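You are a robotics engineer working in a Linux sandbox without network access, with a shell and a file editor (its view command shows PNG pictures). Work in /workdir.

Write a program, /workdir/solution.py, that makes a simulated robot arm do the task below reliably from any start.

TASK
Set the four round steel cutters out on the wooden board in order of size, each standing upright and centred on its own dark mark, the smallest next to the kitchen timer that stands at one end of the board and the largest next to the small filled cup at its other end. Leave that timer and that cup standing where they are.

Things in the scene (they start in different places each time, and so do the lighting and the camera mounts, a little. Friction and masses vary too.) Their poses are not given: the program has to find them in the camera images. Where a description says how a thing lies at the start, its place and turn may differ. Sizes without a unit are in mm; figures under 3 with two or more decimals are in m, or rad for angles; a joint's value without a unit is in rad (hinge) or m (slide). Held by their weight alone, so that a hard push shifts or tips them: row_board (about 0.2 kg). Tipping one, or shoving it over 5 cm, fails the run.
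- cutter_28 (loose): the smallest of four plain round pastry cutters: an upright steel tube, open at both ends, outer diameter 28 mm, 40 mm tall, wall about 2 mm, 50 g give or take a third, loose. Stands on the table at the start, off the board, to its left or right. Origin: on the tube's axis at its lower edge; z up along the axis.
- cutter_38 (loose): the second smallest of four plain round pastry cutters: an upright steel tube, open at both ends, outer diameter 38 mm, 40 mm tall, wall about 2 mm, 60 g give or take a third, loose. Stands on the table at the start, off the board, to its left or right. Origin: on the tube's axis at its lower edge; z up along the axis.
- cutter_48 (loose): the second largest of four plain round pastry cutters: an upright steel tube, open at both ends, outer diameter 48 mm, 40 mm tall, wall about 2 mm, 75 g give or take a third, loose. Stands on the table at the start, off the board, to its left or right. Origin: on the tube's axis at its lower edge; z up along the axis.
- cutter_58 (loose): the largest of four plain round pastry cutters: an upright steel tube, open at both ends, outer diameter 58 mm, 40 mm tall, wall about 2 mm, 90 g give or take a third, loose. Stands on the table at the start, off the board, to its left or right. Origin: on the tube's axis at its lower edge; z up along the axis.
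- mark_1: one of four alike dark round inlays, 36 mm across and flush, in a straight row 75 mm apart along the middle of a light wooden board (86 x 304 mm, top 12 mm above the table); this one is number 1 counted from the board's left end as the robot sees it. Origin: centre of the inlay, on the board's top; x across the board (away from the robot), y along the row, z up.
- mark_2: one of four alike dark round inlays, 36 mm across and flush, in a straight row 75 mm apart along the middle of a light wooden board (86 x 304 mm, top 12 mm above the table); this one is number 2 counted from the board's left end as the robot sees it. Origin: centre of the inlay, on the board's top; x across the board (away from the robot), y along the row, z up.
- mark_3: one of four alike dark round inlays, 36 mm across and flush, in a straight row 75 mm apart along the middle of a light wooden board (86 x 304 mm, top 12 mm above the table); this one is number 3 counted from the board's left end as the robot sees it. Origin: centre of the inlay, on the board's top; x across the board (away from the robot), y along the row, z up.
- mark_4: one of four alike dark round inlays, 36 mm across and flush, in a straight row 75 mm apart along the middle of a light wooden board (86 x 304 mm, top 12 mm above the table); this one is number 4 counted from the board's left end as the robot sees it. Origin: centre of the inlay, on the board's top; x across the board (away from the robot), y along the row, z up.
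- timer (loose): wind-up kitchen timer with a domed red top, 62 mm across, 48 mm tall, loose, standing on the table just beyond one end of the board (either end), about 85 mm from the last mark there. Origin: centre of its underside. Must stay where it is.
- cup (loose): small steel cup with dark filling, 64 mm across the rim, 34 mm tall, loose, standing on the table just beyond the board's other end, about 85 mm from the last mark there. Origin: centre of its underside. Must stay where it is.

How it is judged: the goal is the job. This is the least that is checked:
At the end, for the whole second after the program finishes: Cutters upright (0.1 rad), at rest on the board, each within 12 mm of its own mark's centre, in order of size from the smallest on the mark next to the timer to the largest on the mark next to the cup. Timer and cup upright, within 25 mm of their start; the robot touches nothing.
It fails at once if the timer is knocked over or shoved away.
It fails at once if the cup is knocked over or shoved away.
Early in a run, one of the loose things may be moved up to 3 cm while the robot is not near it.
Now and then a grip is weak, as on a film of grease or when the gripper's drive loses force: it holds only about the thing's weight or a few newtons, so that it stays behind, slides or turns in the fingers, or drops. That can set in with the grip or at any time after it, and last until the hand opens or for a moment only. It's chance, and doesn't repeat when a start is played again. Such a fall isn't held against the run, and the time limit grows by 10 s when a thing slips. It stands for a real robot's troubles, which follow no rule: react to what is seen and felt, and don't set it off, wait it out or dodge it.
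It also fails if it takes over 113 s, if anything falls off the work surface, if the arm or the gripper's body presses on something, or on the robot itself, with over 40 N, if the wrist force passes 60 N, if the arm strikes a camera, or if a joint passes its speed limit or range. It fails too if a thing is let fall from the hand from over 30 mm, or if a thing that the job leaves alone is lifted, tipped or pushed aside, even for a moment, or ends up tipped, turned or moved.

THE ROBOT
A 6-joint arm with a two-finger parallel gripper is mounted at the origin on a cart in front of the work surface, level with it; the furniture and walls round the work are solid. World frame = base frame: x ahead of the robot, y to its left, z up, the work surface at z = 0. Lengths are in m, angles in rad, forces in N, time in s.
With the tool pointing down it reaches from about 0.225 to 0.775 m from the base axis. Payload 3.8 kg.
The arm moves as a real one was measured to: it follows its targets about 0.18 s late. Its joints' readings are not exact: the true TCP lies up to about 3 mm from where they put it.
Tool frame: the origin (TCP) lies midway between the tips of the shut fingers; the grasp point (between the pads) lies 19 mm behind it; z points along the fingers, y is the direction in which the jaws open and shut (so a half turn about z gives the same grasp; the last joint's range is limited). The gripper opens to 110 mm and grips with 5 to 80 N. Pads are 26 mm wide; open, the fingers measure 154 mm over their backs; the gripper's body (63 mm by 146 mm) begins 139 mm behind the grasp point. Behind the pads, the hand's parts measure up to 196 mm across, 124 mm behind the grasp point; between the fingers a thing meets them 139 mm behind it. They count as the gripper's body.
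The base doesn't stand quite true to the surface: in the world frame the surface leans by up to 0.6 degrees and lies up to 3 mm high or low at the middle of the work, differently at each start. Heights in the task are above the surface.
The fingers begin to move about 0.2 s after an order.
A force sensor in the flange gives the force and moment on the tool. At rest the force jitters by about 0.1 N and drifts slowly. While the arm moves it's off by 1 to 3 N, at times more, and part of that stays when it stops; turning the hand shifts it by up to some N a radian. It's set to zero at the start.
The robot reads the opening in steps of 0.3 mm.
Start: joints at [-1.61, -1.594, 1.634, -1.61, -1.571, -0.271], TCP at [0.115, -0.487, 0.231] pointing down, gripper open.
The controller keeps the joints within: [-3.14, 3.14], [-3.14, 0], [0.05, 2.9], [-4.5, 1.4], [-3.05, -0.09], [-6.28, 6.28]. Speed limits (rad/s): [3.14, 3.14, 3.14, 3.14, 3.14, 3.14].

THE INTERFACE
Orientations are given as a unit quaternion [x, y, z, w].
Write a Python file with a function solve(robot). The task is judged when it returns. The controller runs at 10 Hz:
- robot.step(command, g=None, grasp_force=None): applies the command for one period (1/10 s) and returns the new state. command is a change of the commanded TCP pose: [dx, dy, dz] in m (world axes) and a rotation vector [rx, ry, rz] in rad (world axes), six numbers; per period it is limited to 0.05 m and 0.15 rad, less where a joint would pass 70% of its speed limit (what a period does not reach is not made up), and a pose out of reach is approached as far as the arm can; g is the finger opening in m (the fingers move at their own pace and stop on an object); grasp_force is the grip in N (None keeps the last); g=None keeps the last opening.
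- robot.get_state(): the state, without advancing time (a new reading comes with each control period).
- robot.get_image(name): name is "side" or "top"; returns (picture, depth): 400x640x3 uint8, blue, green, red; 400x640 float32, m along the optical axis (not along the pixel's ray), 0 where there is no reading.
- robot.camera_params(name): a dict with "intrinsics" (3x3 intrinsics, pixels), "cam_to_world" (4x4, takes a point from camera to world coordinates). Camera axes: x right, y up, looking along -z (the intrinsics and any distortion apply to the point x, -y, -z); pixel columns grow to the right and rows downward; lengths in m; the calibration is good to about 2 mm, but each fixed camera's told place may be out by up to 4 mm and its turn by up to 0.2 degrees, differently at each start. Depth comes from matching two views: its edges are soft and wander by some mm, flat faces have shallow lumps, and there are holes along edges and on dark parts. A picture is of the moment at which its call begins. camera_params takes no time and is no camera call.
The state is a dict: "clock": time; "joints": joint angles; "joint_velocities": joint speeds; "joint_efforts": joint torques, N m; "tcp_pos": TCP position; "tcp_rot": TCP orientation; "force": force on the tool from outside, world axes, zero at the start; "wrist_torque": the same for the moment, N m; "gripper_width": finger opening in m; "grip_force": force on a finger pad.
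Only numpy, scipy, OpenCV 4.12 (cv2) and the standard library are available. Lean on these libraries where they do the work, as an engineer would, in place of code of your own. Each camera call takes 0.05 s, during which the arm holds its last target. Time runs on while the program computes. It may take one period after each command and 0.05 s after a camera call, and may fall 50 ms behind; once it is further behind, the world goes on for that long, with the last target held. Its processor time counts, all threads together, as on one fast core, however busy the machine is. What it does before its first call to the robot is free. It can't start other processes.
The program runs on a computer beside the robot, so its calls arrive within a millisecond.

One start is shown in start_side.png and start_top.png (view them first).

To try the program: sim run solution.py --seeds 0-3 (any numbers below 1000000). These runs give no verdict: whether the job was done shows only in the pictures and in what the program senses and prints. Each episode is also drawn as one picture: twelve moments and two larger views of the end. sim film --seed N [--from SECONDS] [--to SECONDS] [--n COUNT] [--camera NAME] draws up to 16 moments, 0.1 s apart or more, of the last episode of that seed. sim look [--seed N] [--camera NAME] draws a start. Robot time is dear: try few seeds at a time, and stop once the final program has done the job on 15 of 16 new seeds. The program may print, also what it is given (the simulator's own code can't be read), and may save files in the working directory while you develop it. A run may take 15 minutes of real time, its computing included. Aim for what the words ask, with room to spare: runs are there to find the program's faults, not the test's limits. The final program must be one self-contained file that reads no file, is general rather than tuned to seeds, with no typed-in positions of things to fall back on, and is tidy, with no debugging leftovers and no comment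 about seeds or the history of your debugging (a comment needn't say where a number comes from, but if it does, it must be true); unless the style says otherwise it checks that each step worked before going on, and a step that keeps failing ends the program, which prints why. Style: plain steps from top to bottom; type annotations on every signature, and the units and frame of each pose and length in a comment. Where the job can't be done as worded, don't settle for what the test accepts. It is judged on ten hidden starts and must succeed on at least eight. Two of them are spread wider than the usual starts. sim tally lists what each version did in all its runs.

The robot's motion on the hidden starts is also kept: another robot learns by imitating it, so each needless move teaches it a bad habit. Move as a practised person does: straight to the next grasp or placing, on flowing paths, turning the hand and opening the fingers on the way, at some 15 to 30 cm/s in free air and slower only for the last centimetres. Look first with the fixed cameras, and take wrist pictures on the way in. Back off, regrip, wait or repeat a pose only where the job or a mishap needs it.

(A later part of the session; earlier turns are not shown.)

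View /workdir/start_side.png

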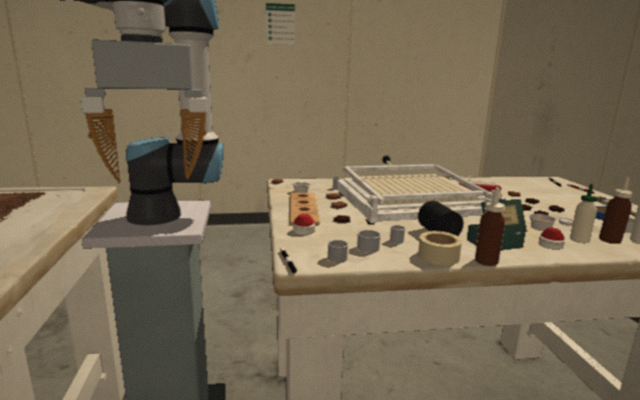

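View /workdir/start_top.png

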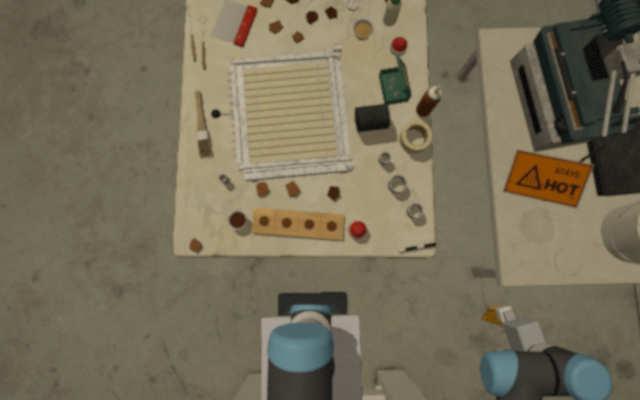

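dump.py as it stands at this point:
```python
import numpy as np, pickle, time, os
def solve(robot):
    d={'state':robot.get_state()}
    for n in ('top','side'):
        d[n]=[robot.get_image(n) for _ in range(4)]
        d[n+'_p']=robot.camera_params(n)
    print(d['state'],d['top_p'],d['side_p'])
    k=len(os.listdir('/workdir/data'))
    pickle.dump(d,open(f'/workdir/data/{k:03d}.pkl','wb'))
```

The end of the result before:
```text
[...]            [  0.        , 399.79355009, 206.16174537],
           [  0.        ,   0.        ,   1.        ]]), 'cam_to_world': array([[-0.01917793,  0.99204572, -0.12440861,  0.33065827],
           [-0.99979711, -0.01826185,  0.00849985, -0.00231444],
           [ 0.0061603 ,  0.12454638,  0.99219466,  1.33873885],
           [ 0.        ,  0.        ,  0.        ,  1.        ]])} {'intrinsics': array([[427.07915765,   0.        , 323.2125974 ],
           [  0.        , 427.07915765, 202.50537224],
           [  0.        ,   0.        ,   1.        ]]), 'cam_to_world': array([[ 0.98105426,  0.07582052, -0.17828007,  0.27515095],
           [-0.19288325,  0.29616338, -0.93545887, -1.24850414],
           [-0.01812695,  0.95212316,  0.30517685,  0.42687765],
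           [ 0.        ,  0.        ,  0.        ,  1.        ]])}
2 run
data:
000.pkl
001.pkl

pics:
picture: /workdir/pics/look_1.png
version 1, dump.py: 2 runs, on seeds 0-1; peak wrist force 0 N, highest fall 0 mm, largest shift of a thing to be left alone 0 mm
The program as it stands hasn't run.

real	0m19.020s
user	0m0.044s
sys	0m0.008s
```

```bash
cd /workdir; sim run dump.py --seeds 2-11 | grep seed; cat > v.py <<'E'
import pickle,numpy as np,cv2,sys,glob
def cloud(dep,p):
    K=p['intrinsics'];T=p['cam_to_world']
    v,u=np.indices(dep.shape)
    P=np.stack([(u-K[0,2])/K[0,0]*dep,-(v-K[1,2])/K[1,1]*dep,-dep],-1)
    return P@T[:3,:3].T+T[:3,3]
def load(i): return pickle.load(open(f'data/{i:03d}.pkl','rb'))
if __name__=='__main__':
  for b in range(0,12,4):
    rows=[]
    for i in range(b,b+4):
        d=load(i); im,dep=d['top'][0]
        P=cloud(dep,d['top_p'])
        h=cv2.applyColorMap(np.clip((P[...,2]+.01)/.07*255,0,255).astype(np.uint8),cv2.COLORMAP_TURBO);h[dep==0]=0
        rows.append(cv2.resize(np.hstack([im[130:280,150:470],h[130:280,150:470]]),None,fx=3,fy=3,interpolation=cv2.INTER_NEAREST))
    cv2.imwrite(f'pics/t{b}.png',np.vstack(rows))
E
python3 v.py
```

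View /workdir/pics/t0.png

View /workdir/pics/look_1.png

```text
seed 2: ran (1.7 s)
seed 3: ran (1.7 s)
seed 4: ran (1.7 s)
seed 5: ran (1.7 s)
seed 6: ran (1.7 s)
seed 7: ran (1.7 s)
seed 8: ran (1.7 s)
seed 9: ran (1.7 s)
seed 10: ran (1.7 s)
seed 11: ran (1.7 s)
```

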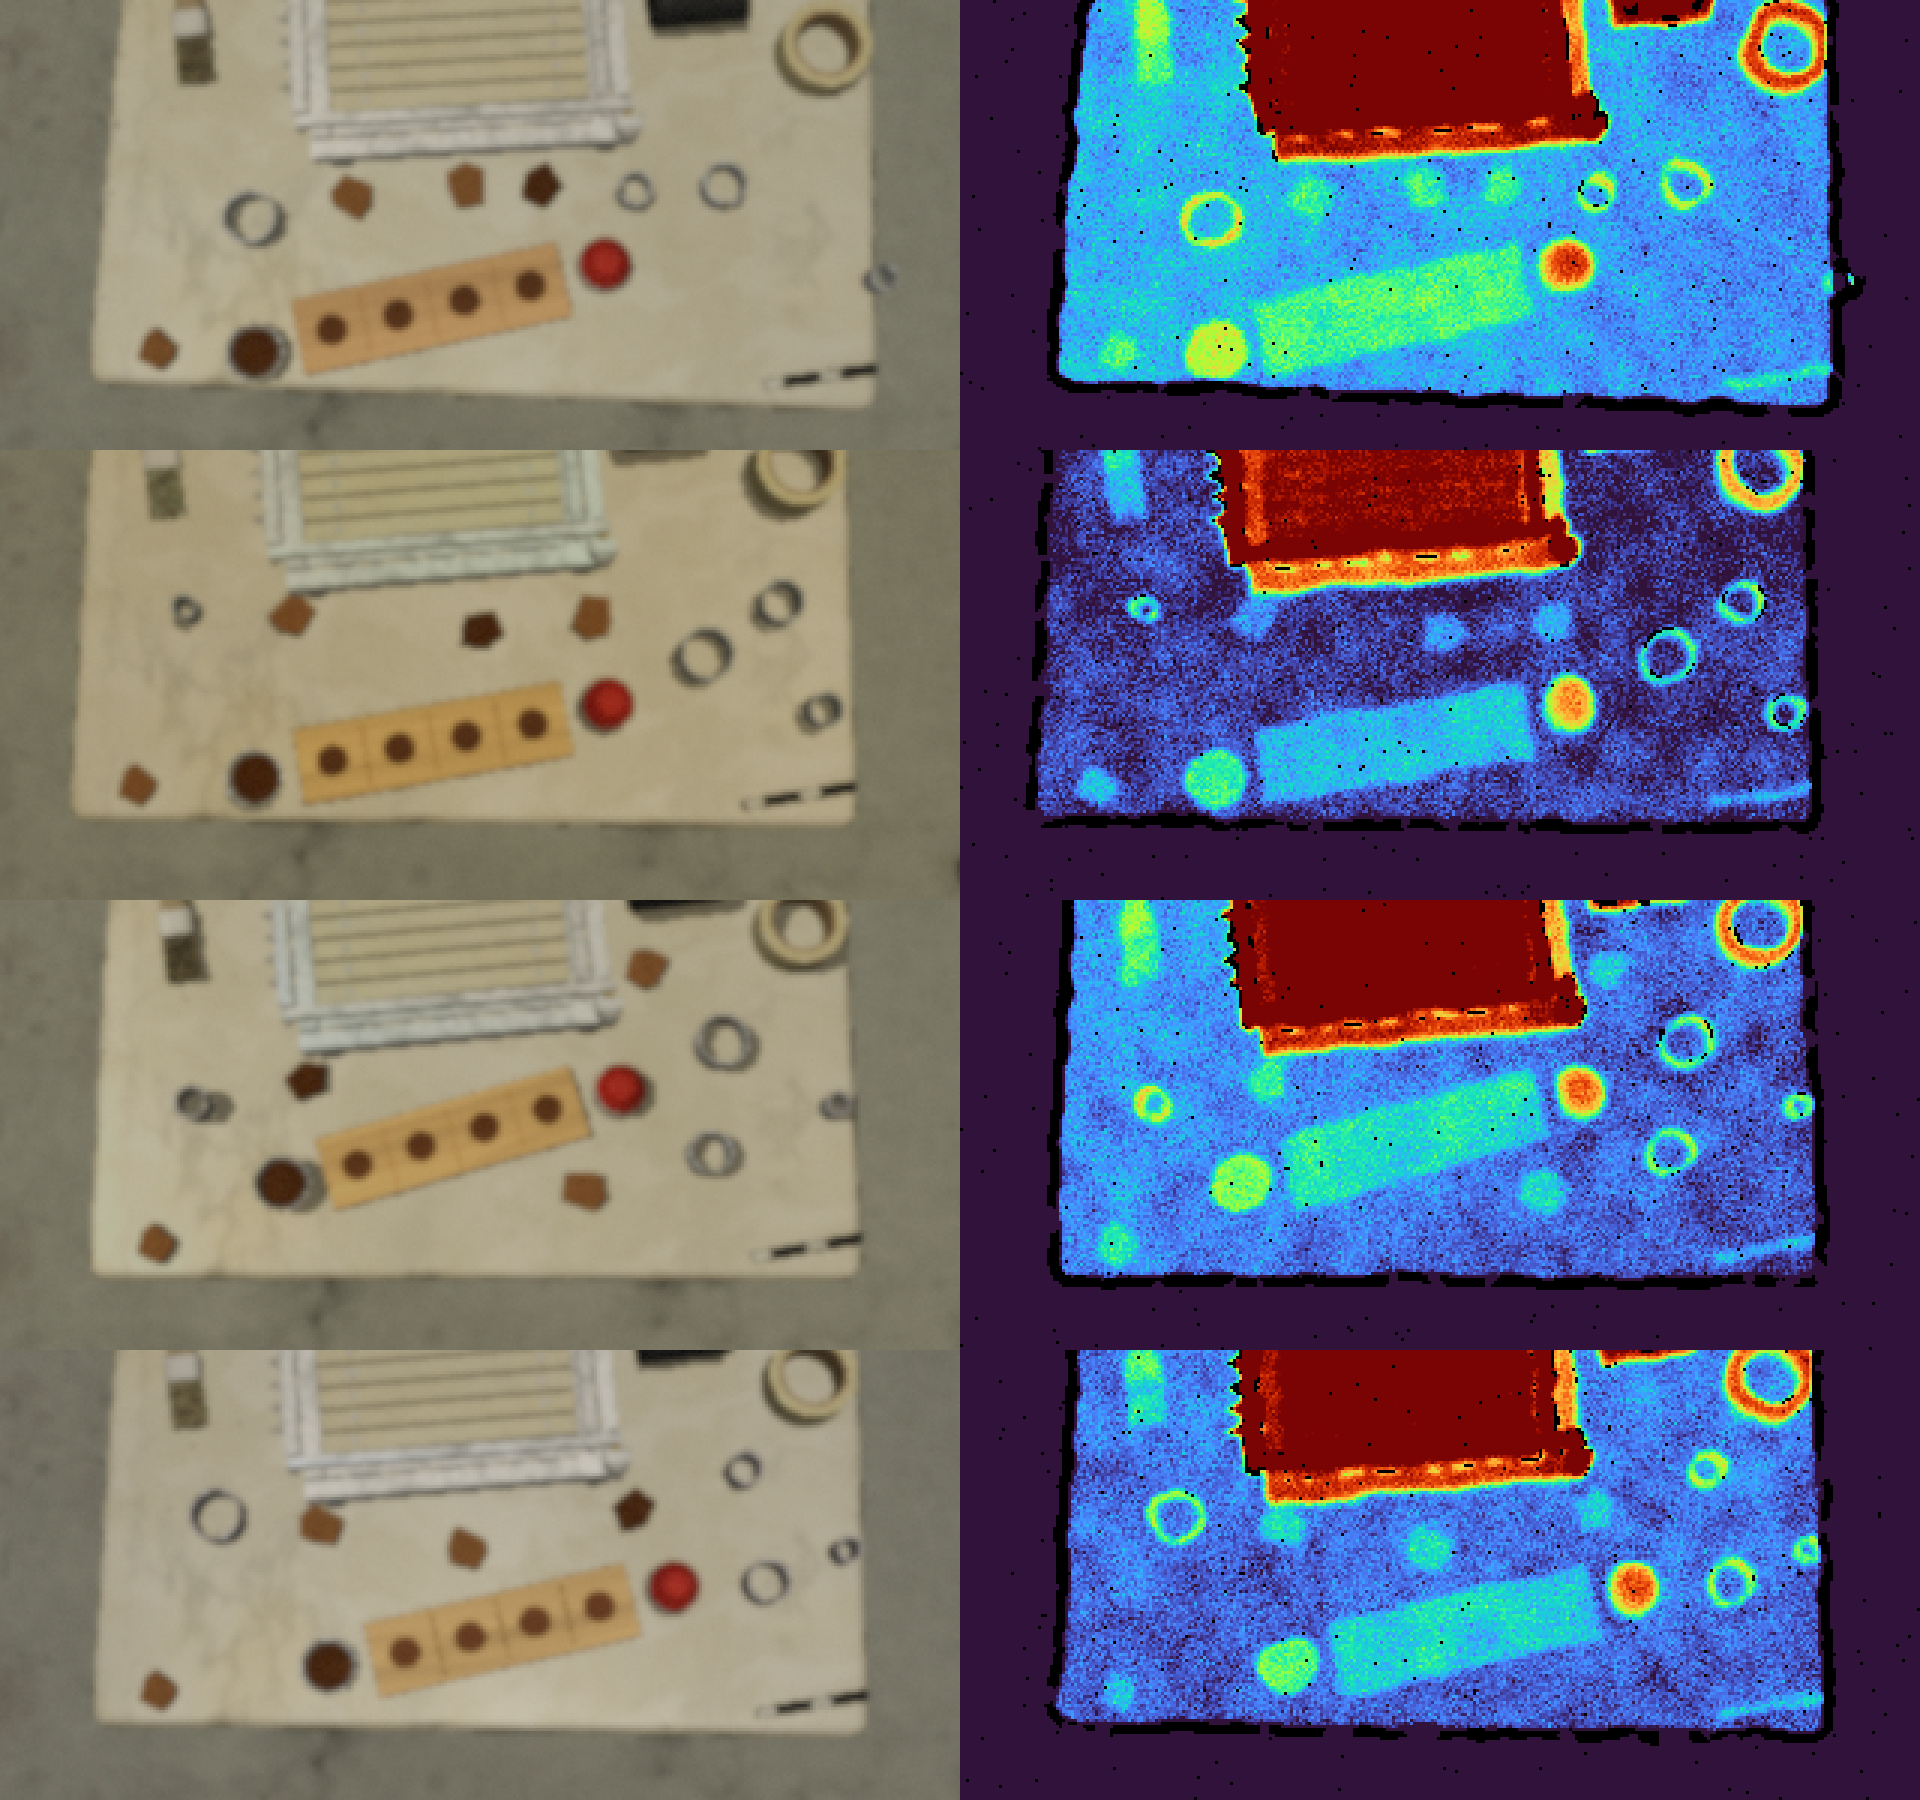

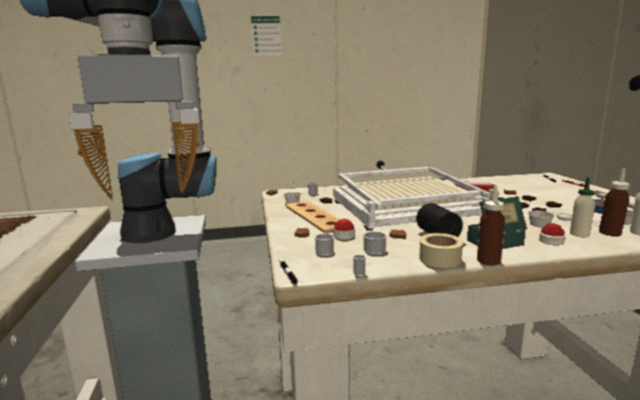

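View /workdir/pics/t4.png

View /workdir/pics/t8.png

```bash
cd /workdir; cat > v2.py <<'E'
from v import *
rows=[]
for i in range(0,4):
    d=load(i); im,dep=d['side'][0]
    P=cloud(dep,d['side_p'])
    h=cv2.applyColorMap(np.clip((P[...,2]+.01)/.07*255,0,255).astype(np.uint8),cv2.COLORMAP_TURBO);h[dep==0]=0
    rows.append(cv2.resize(np.hstack([im[170:300,250:480],h[170:300,250:480]]),None,fx=4,fy=4,interpolation=cv2.INTER_NEAREST))
cv2.imwrite('pics/s.png',np.vstack(rows))
d=load(0)
for c,sl in (('top',np.s_[245:255,300:380]),('side',np.s_[245:255,300:320])):
  a=np.array([x[1][sl] for x in d[c]]); a[a==0]=np.nan
  print(c,np.nanmean(np.nanstd(a,0,ddof=1)), np.std(np.array([x[0][sl] for x in d[c]]).astype(float),0,ddof=1).mean())
rows=[]
for i in range(0,4):
    d=load(i); dep=np.array([x[1] for x in d['top']]); dep[dep==0]=np.nan; dep=np.nan_to_num(np.nanmedian(dep,0))
    P=cloud(dep,d['top_p'])
    h=cv2.applyColorMap(np.clip((P[...,2]+.01)/.07*255,0,255).astype(np.uint8),cv2.COLORMAP_TURBO);h[dep==0]=0
    im=np.mean([x[0] for x in d['top']],0).astype(np.uint8)
    rows.append(cv2.resize(np.hstack([im[130:280,150:470],h[130:280,150:470]]),None,fx=3,fy=3,interpolation=cv2.INTER_NEAREST))
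cv2.imwrite('pics/avg.png',np.vstack(rows))
E
python3 v2.py
```

View /workdir/pics/s.png

View /workdir/pics/avg.png

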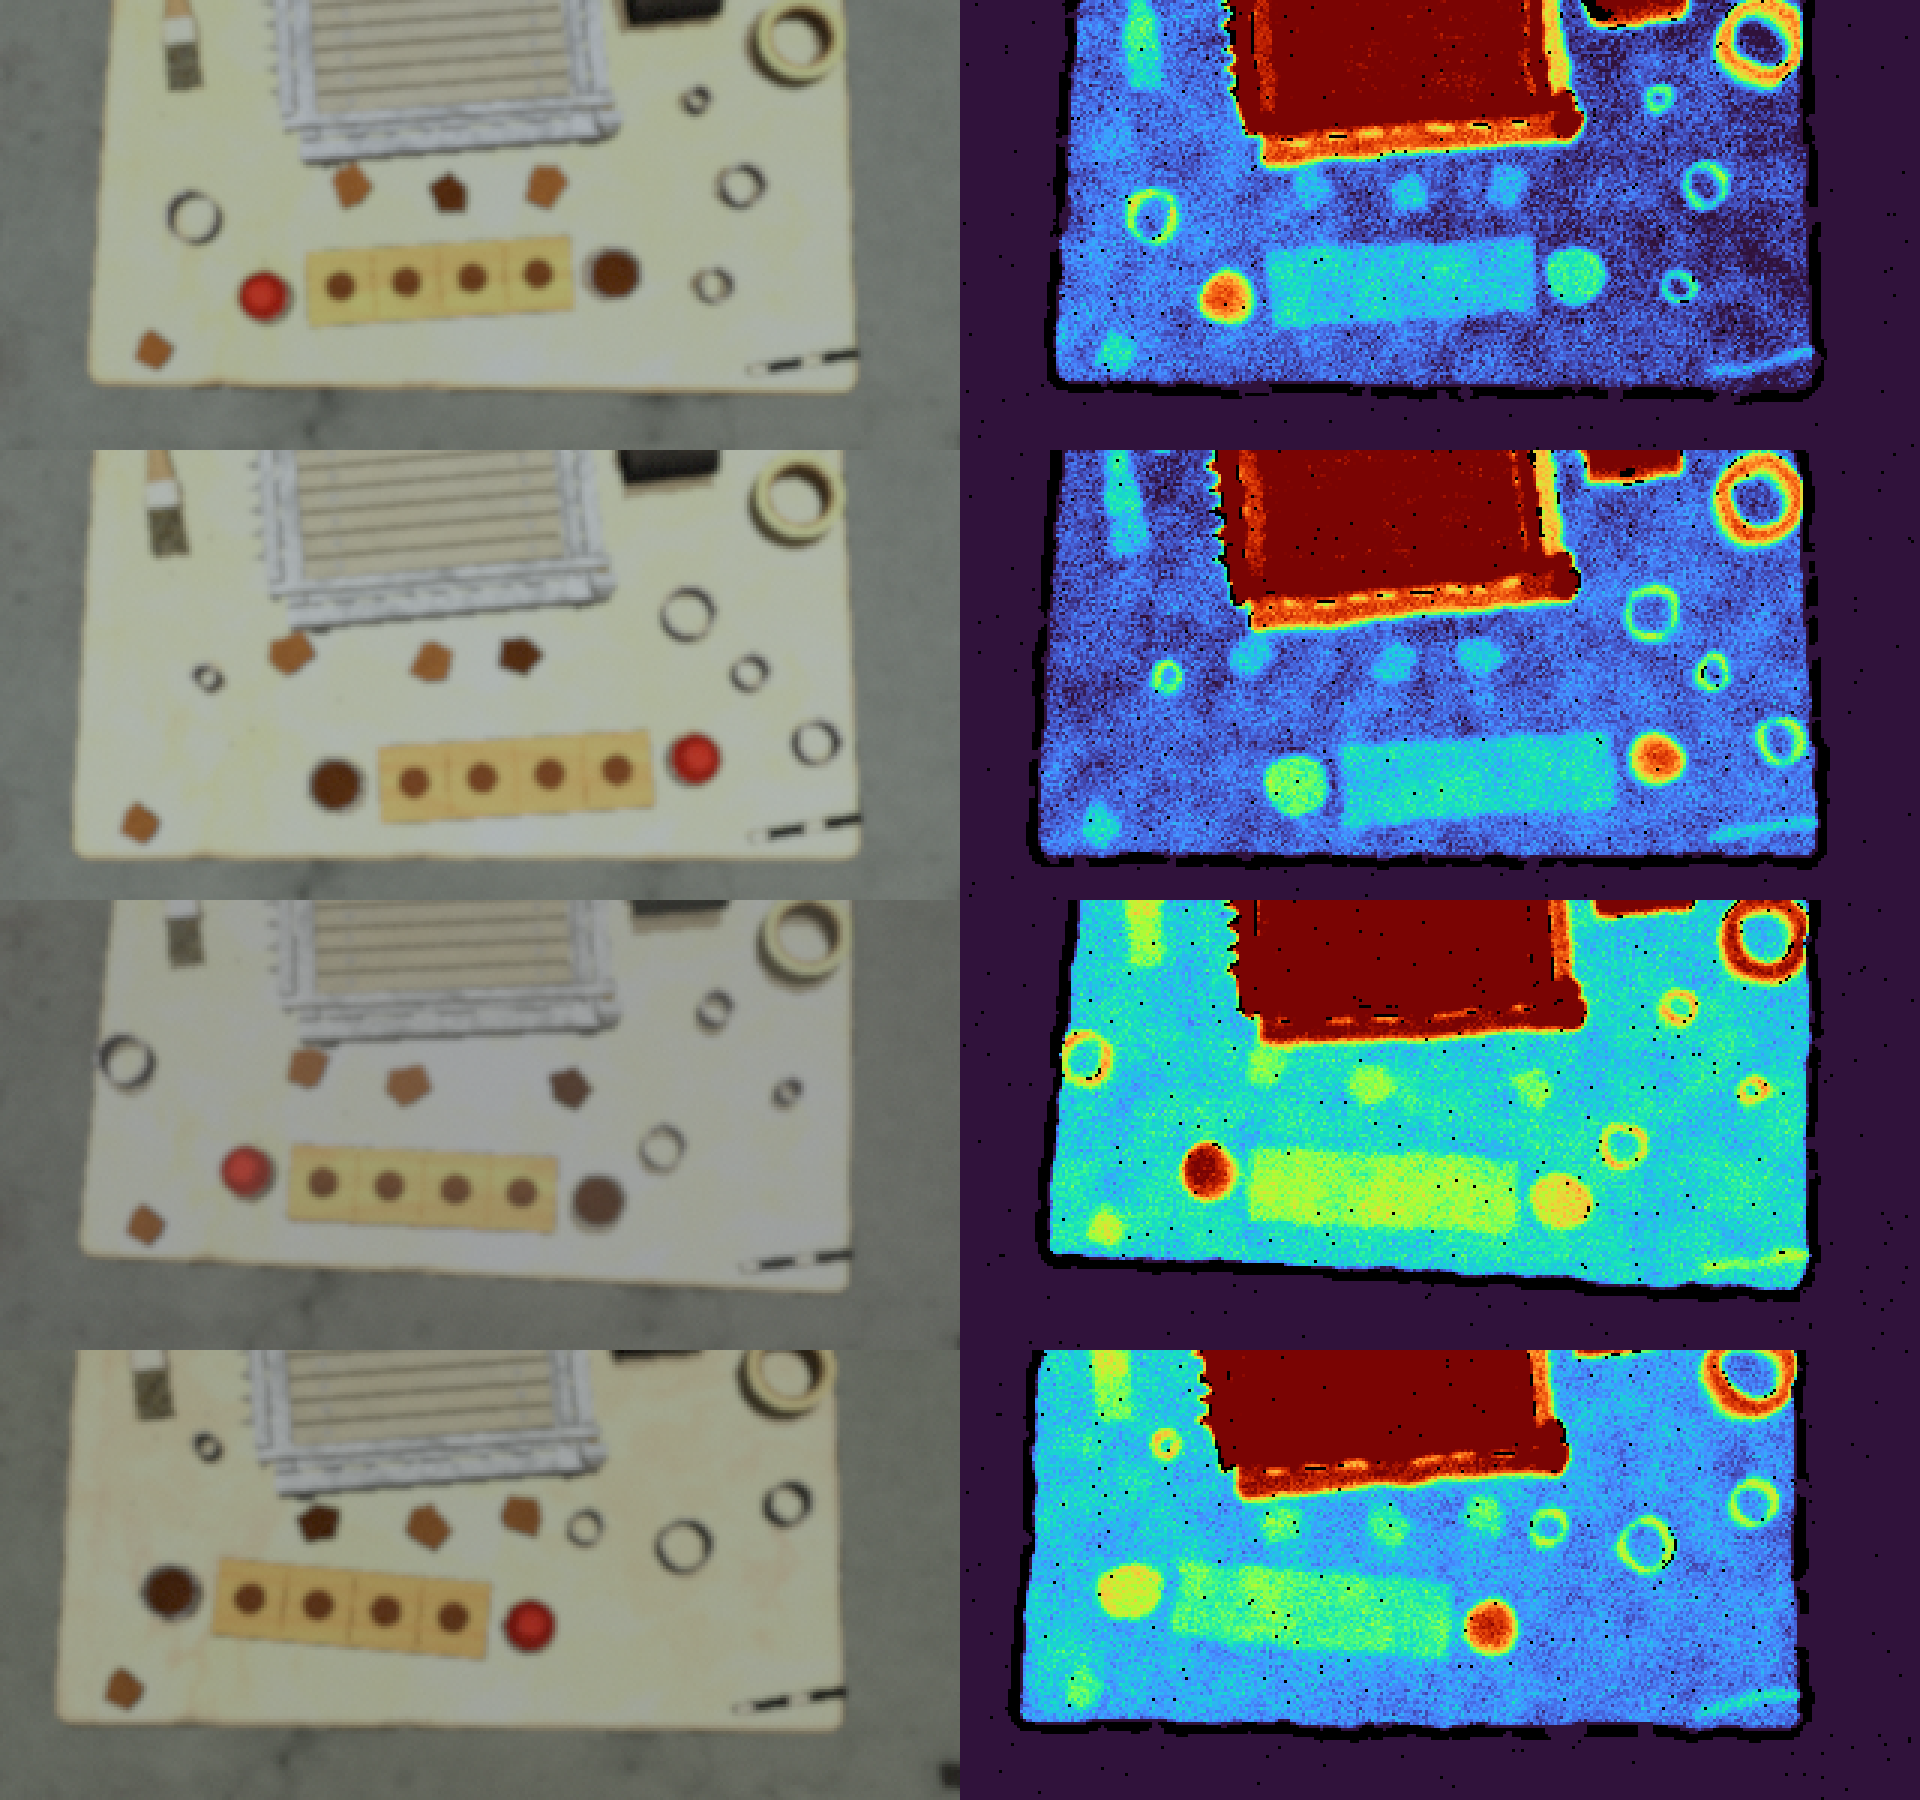

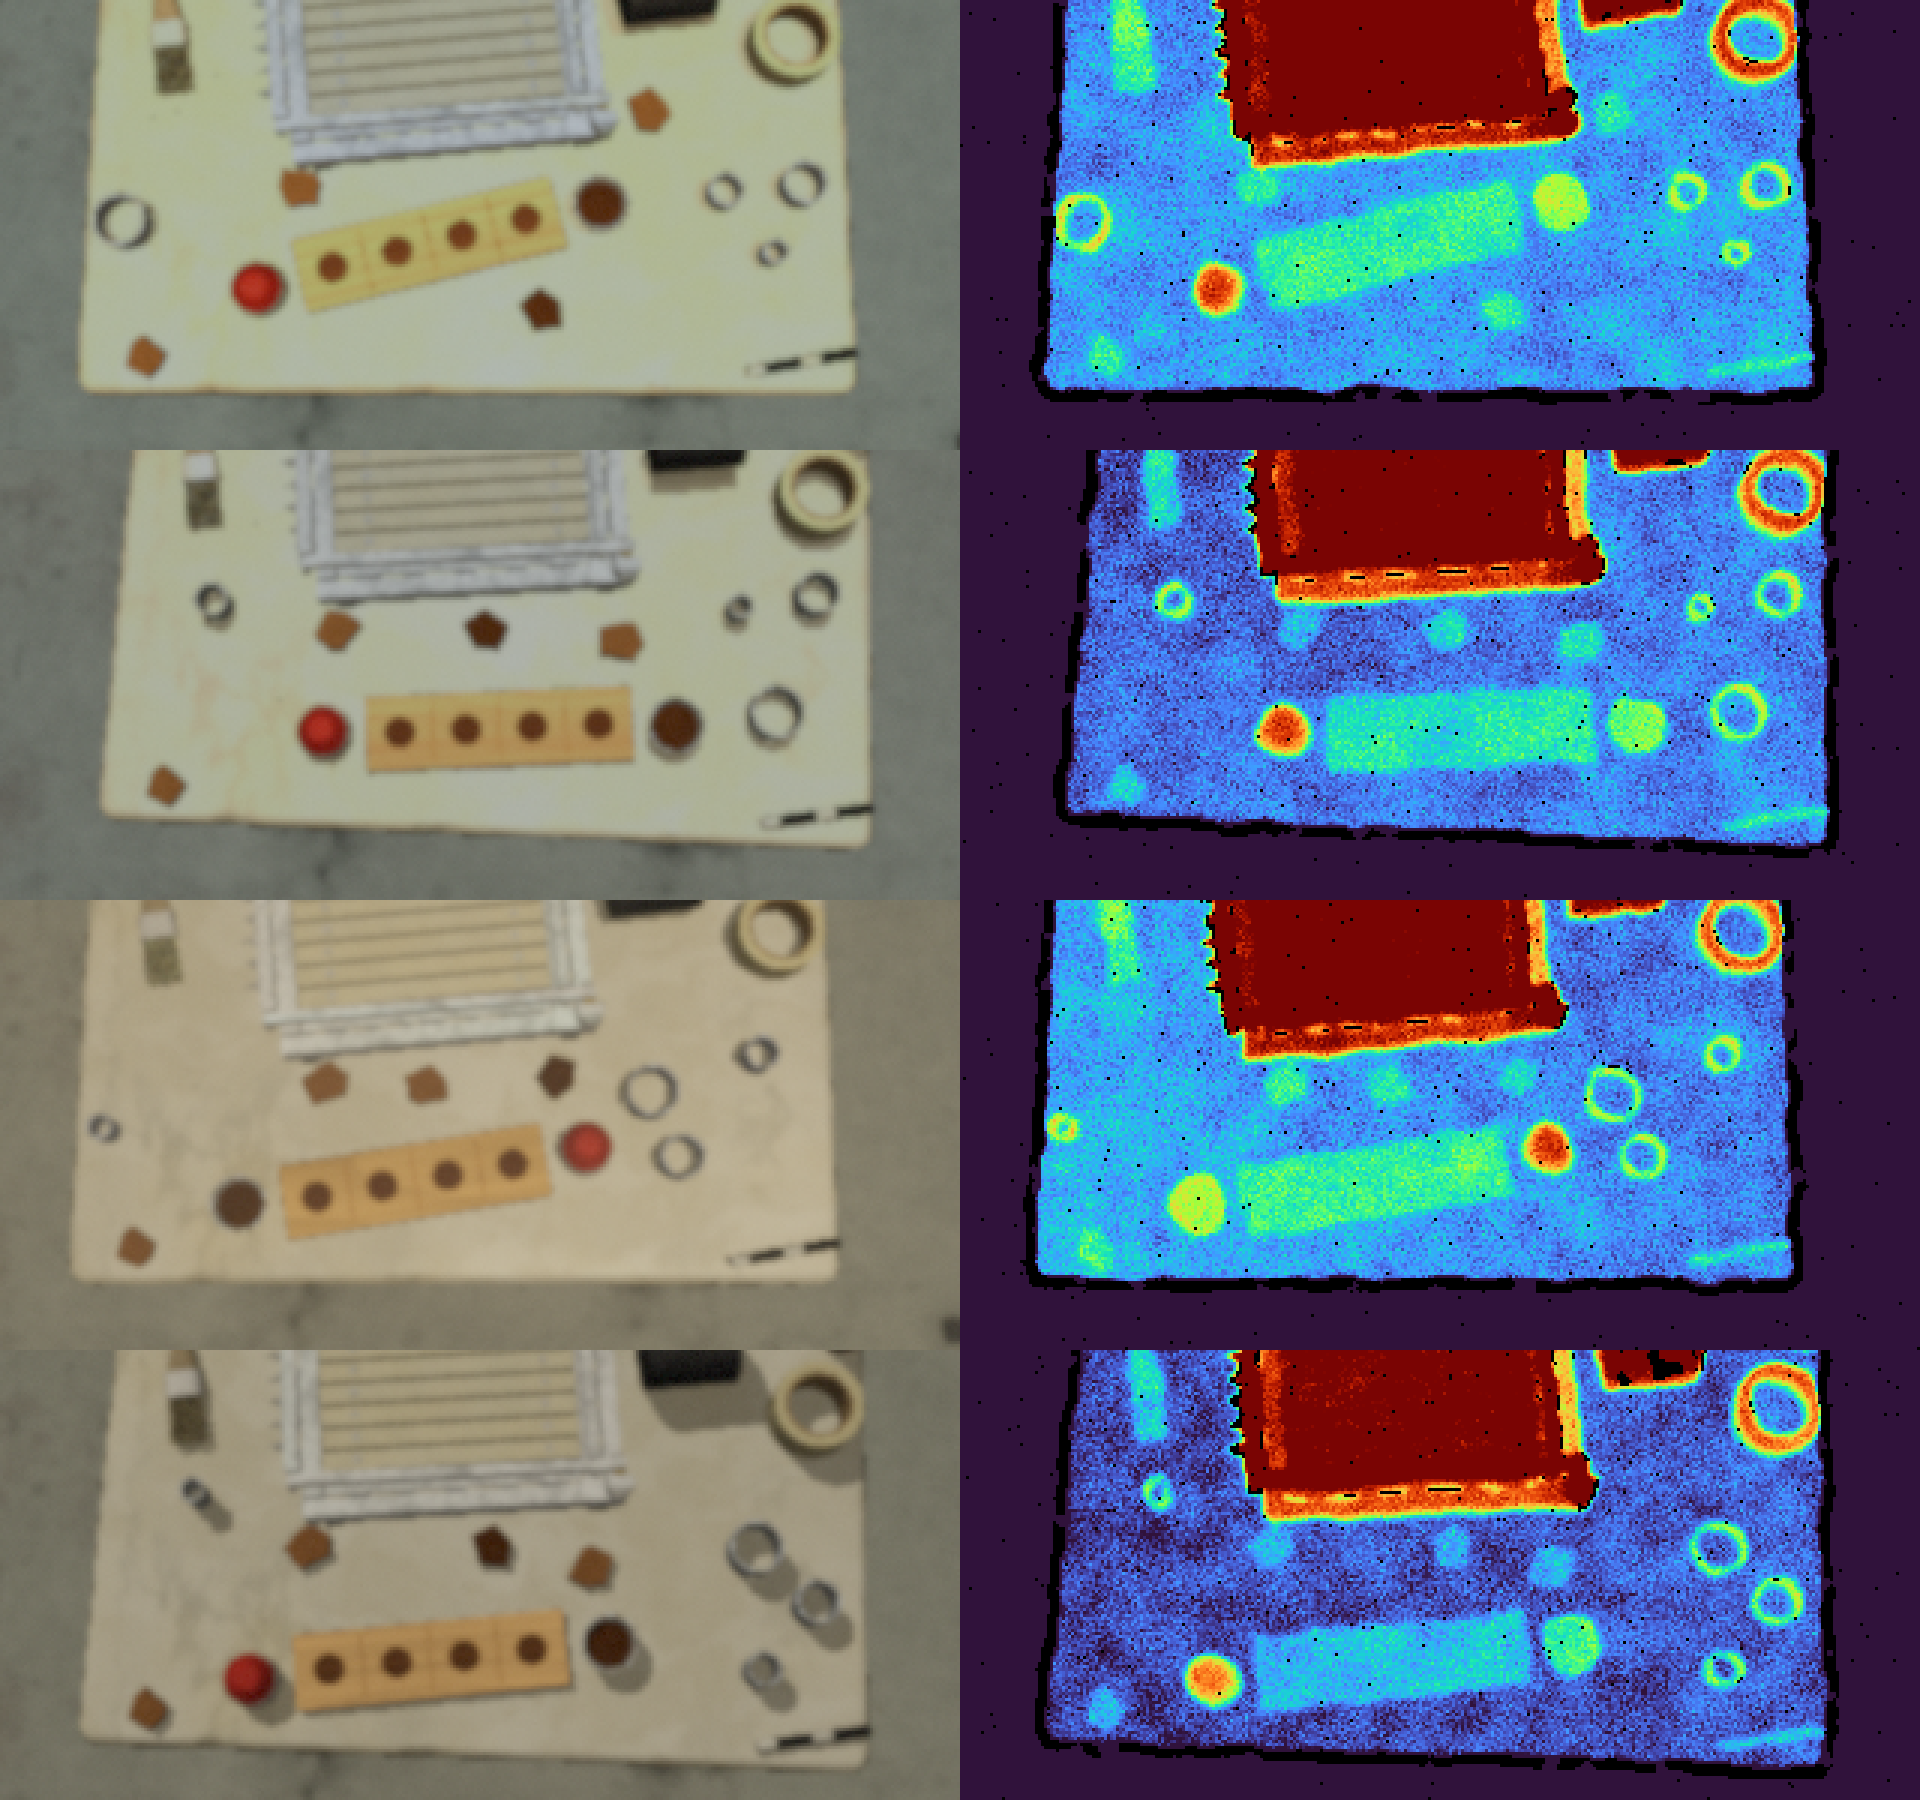

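```text
top 0.002567143 0.6435075374669953
side 0.0025852444 1.3702299187105158
/workdir/v2.py:15: RuntimeWarning: All-NaN slice encountered
  d=load(i); dep=np.array([x[1] for x in d['top']]); dep[dep==0]=np.nan; dep=np.nan_to_num(np.nanmedian(dep,0))
```

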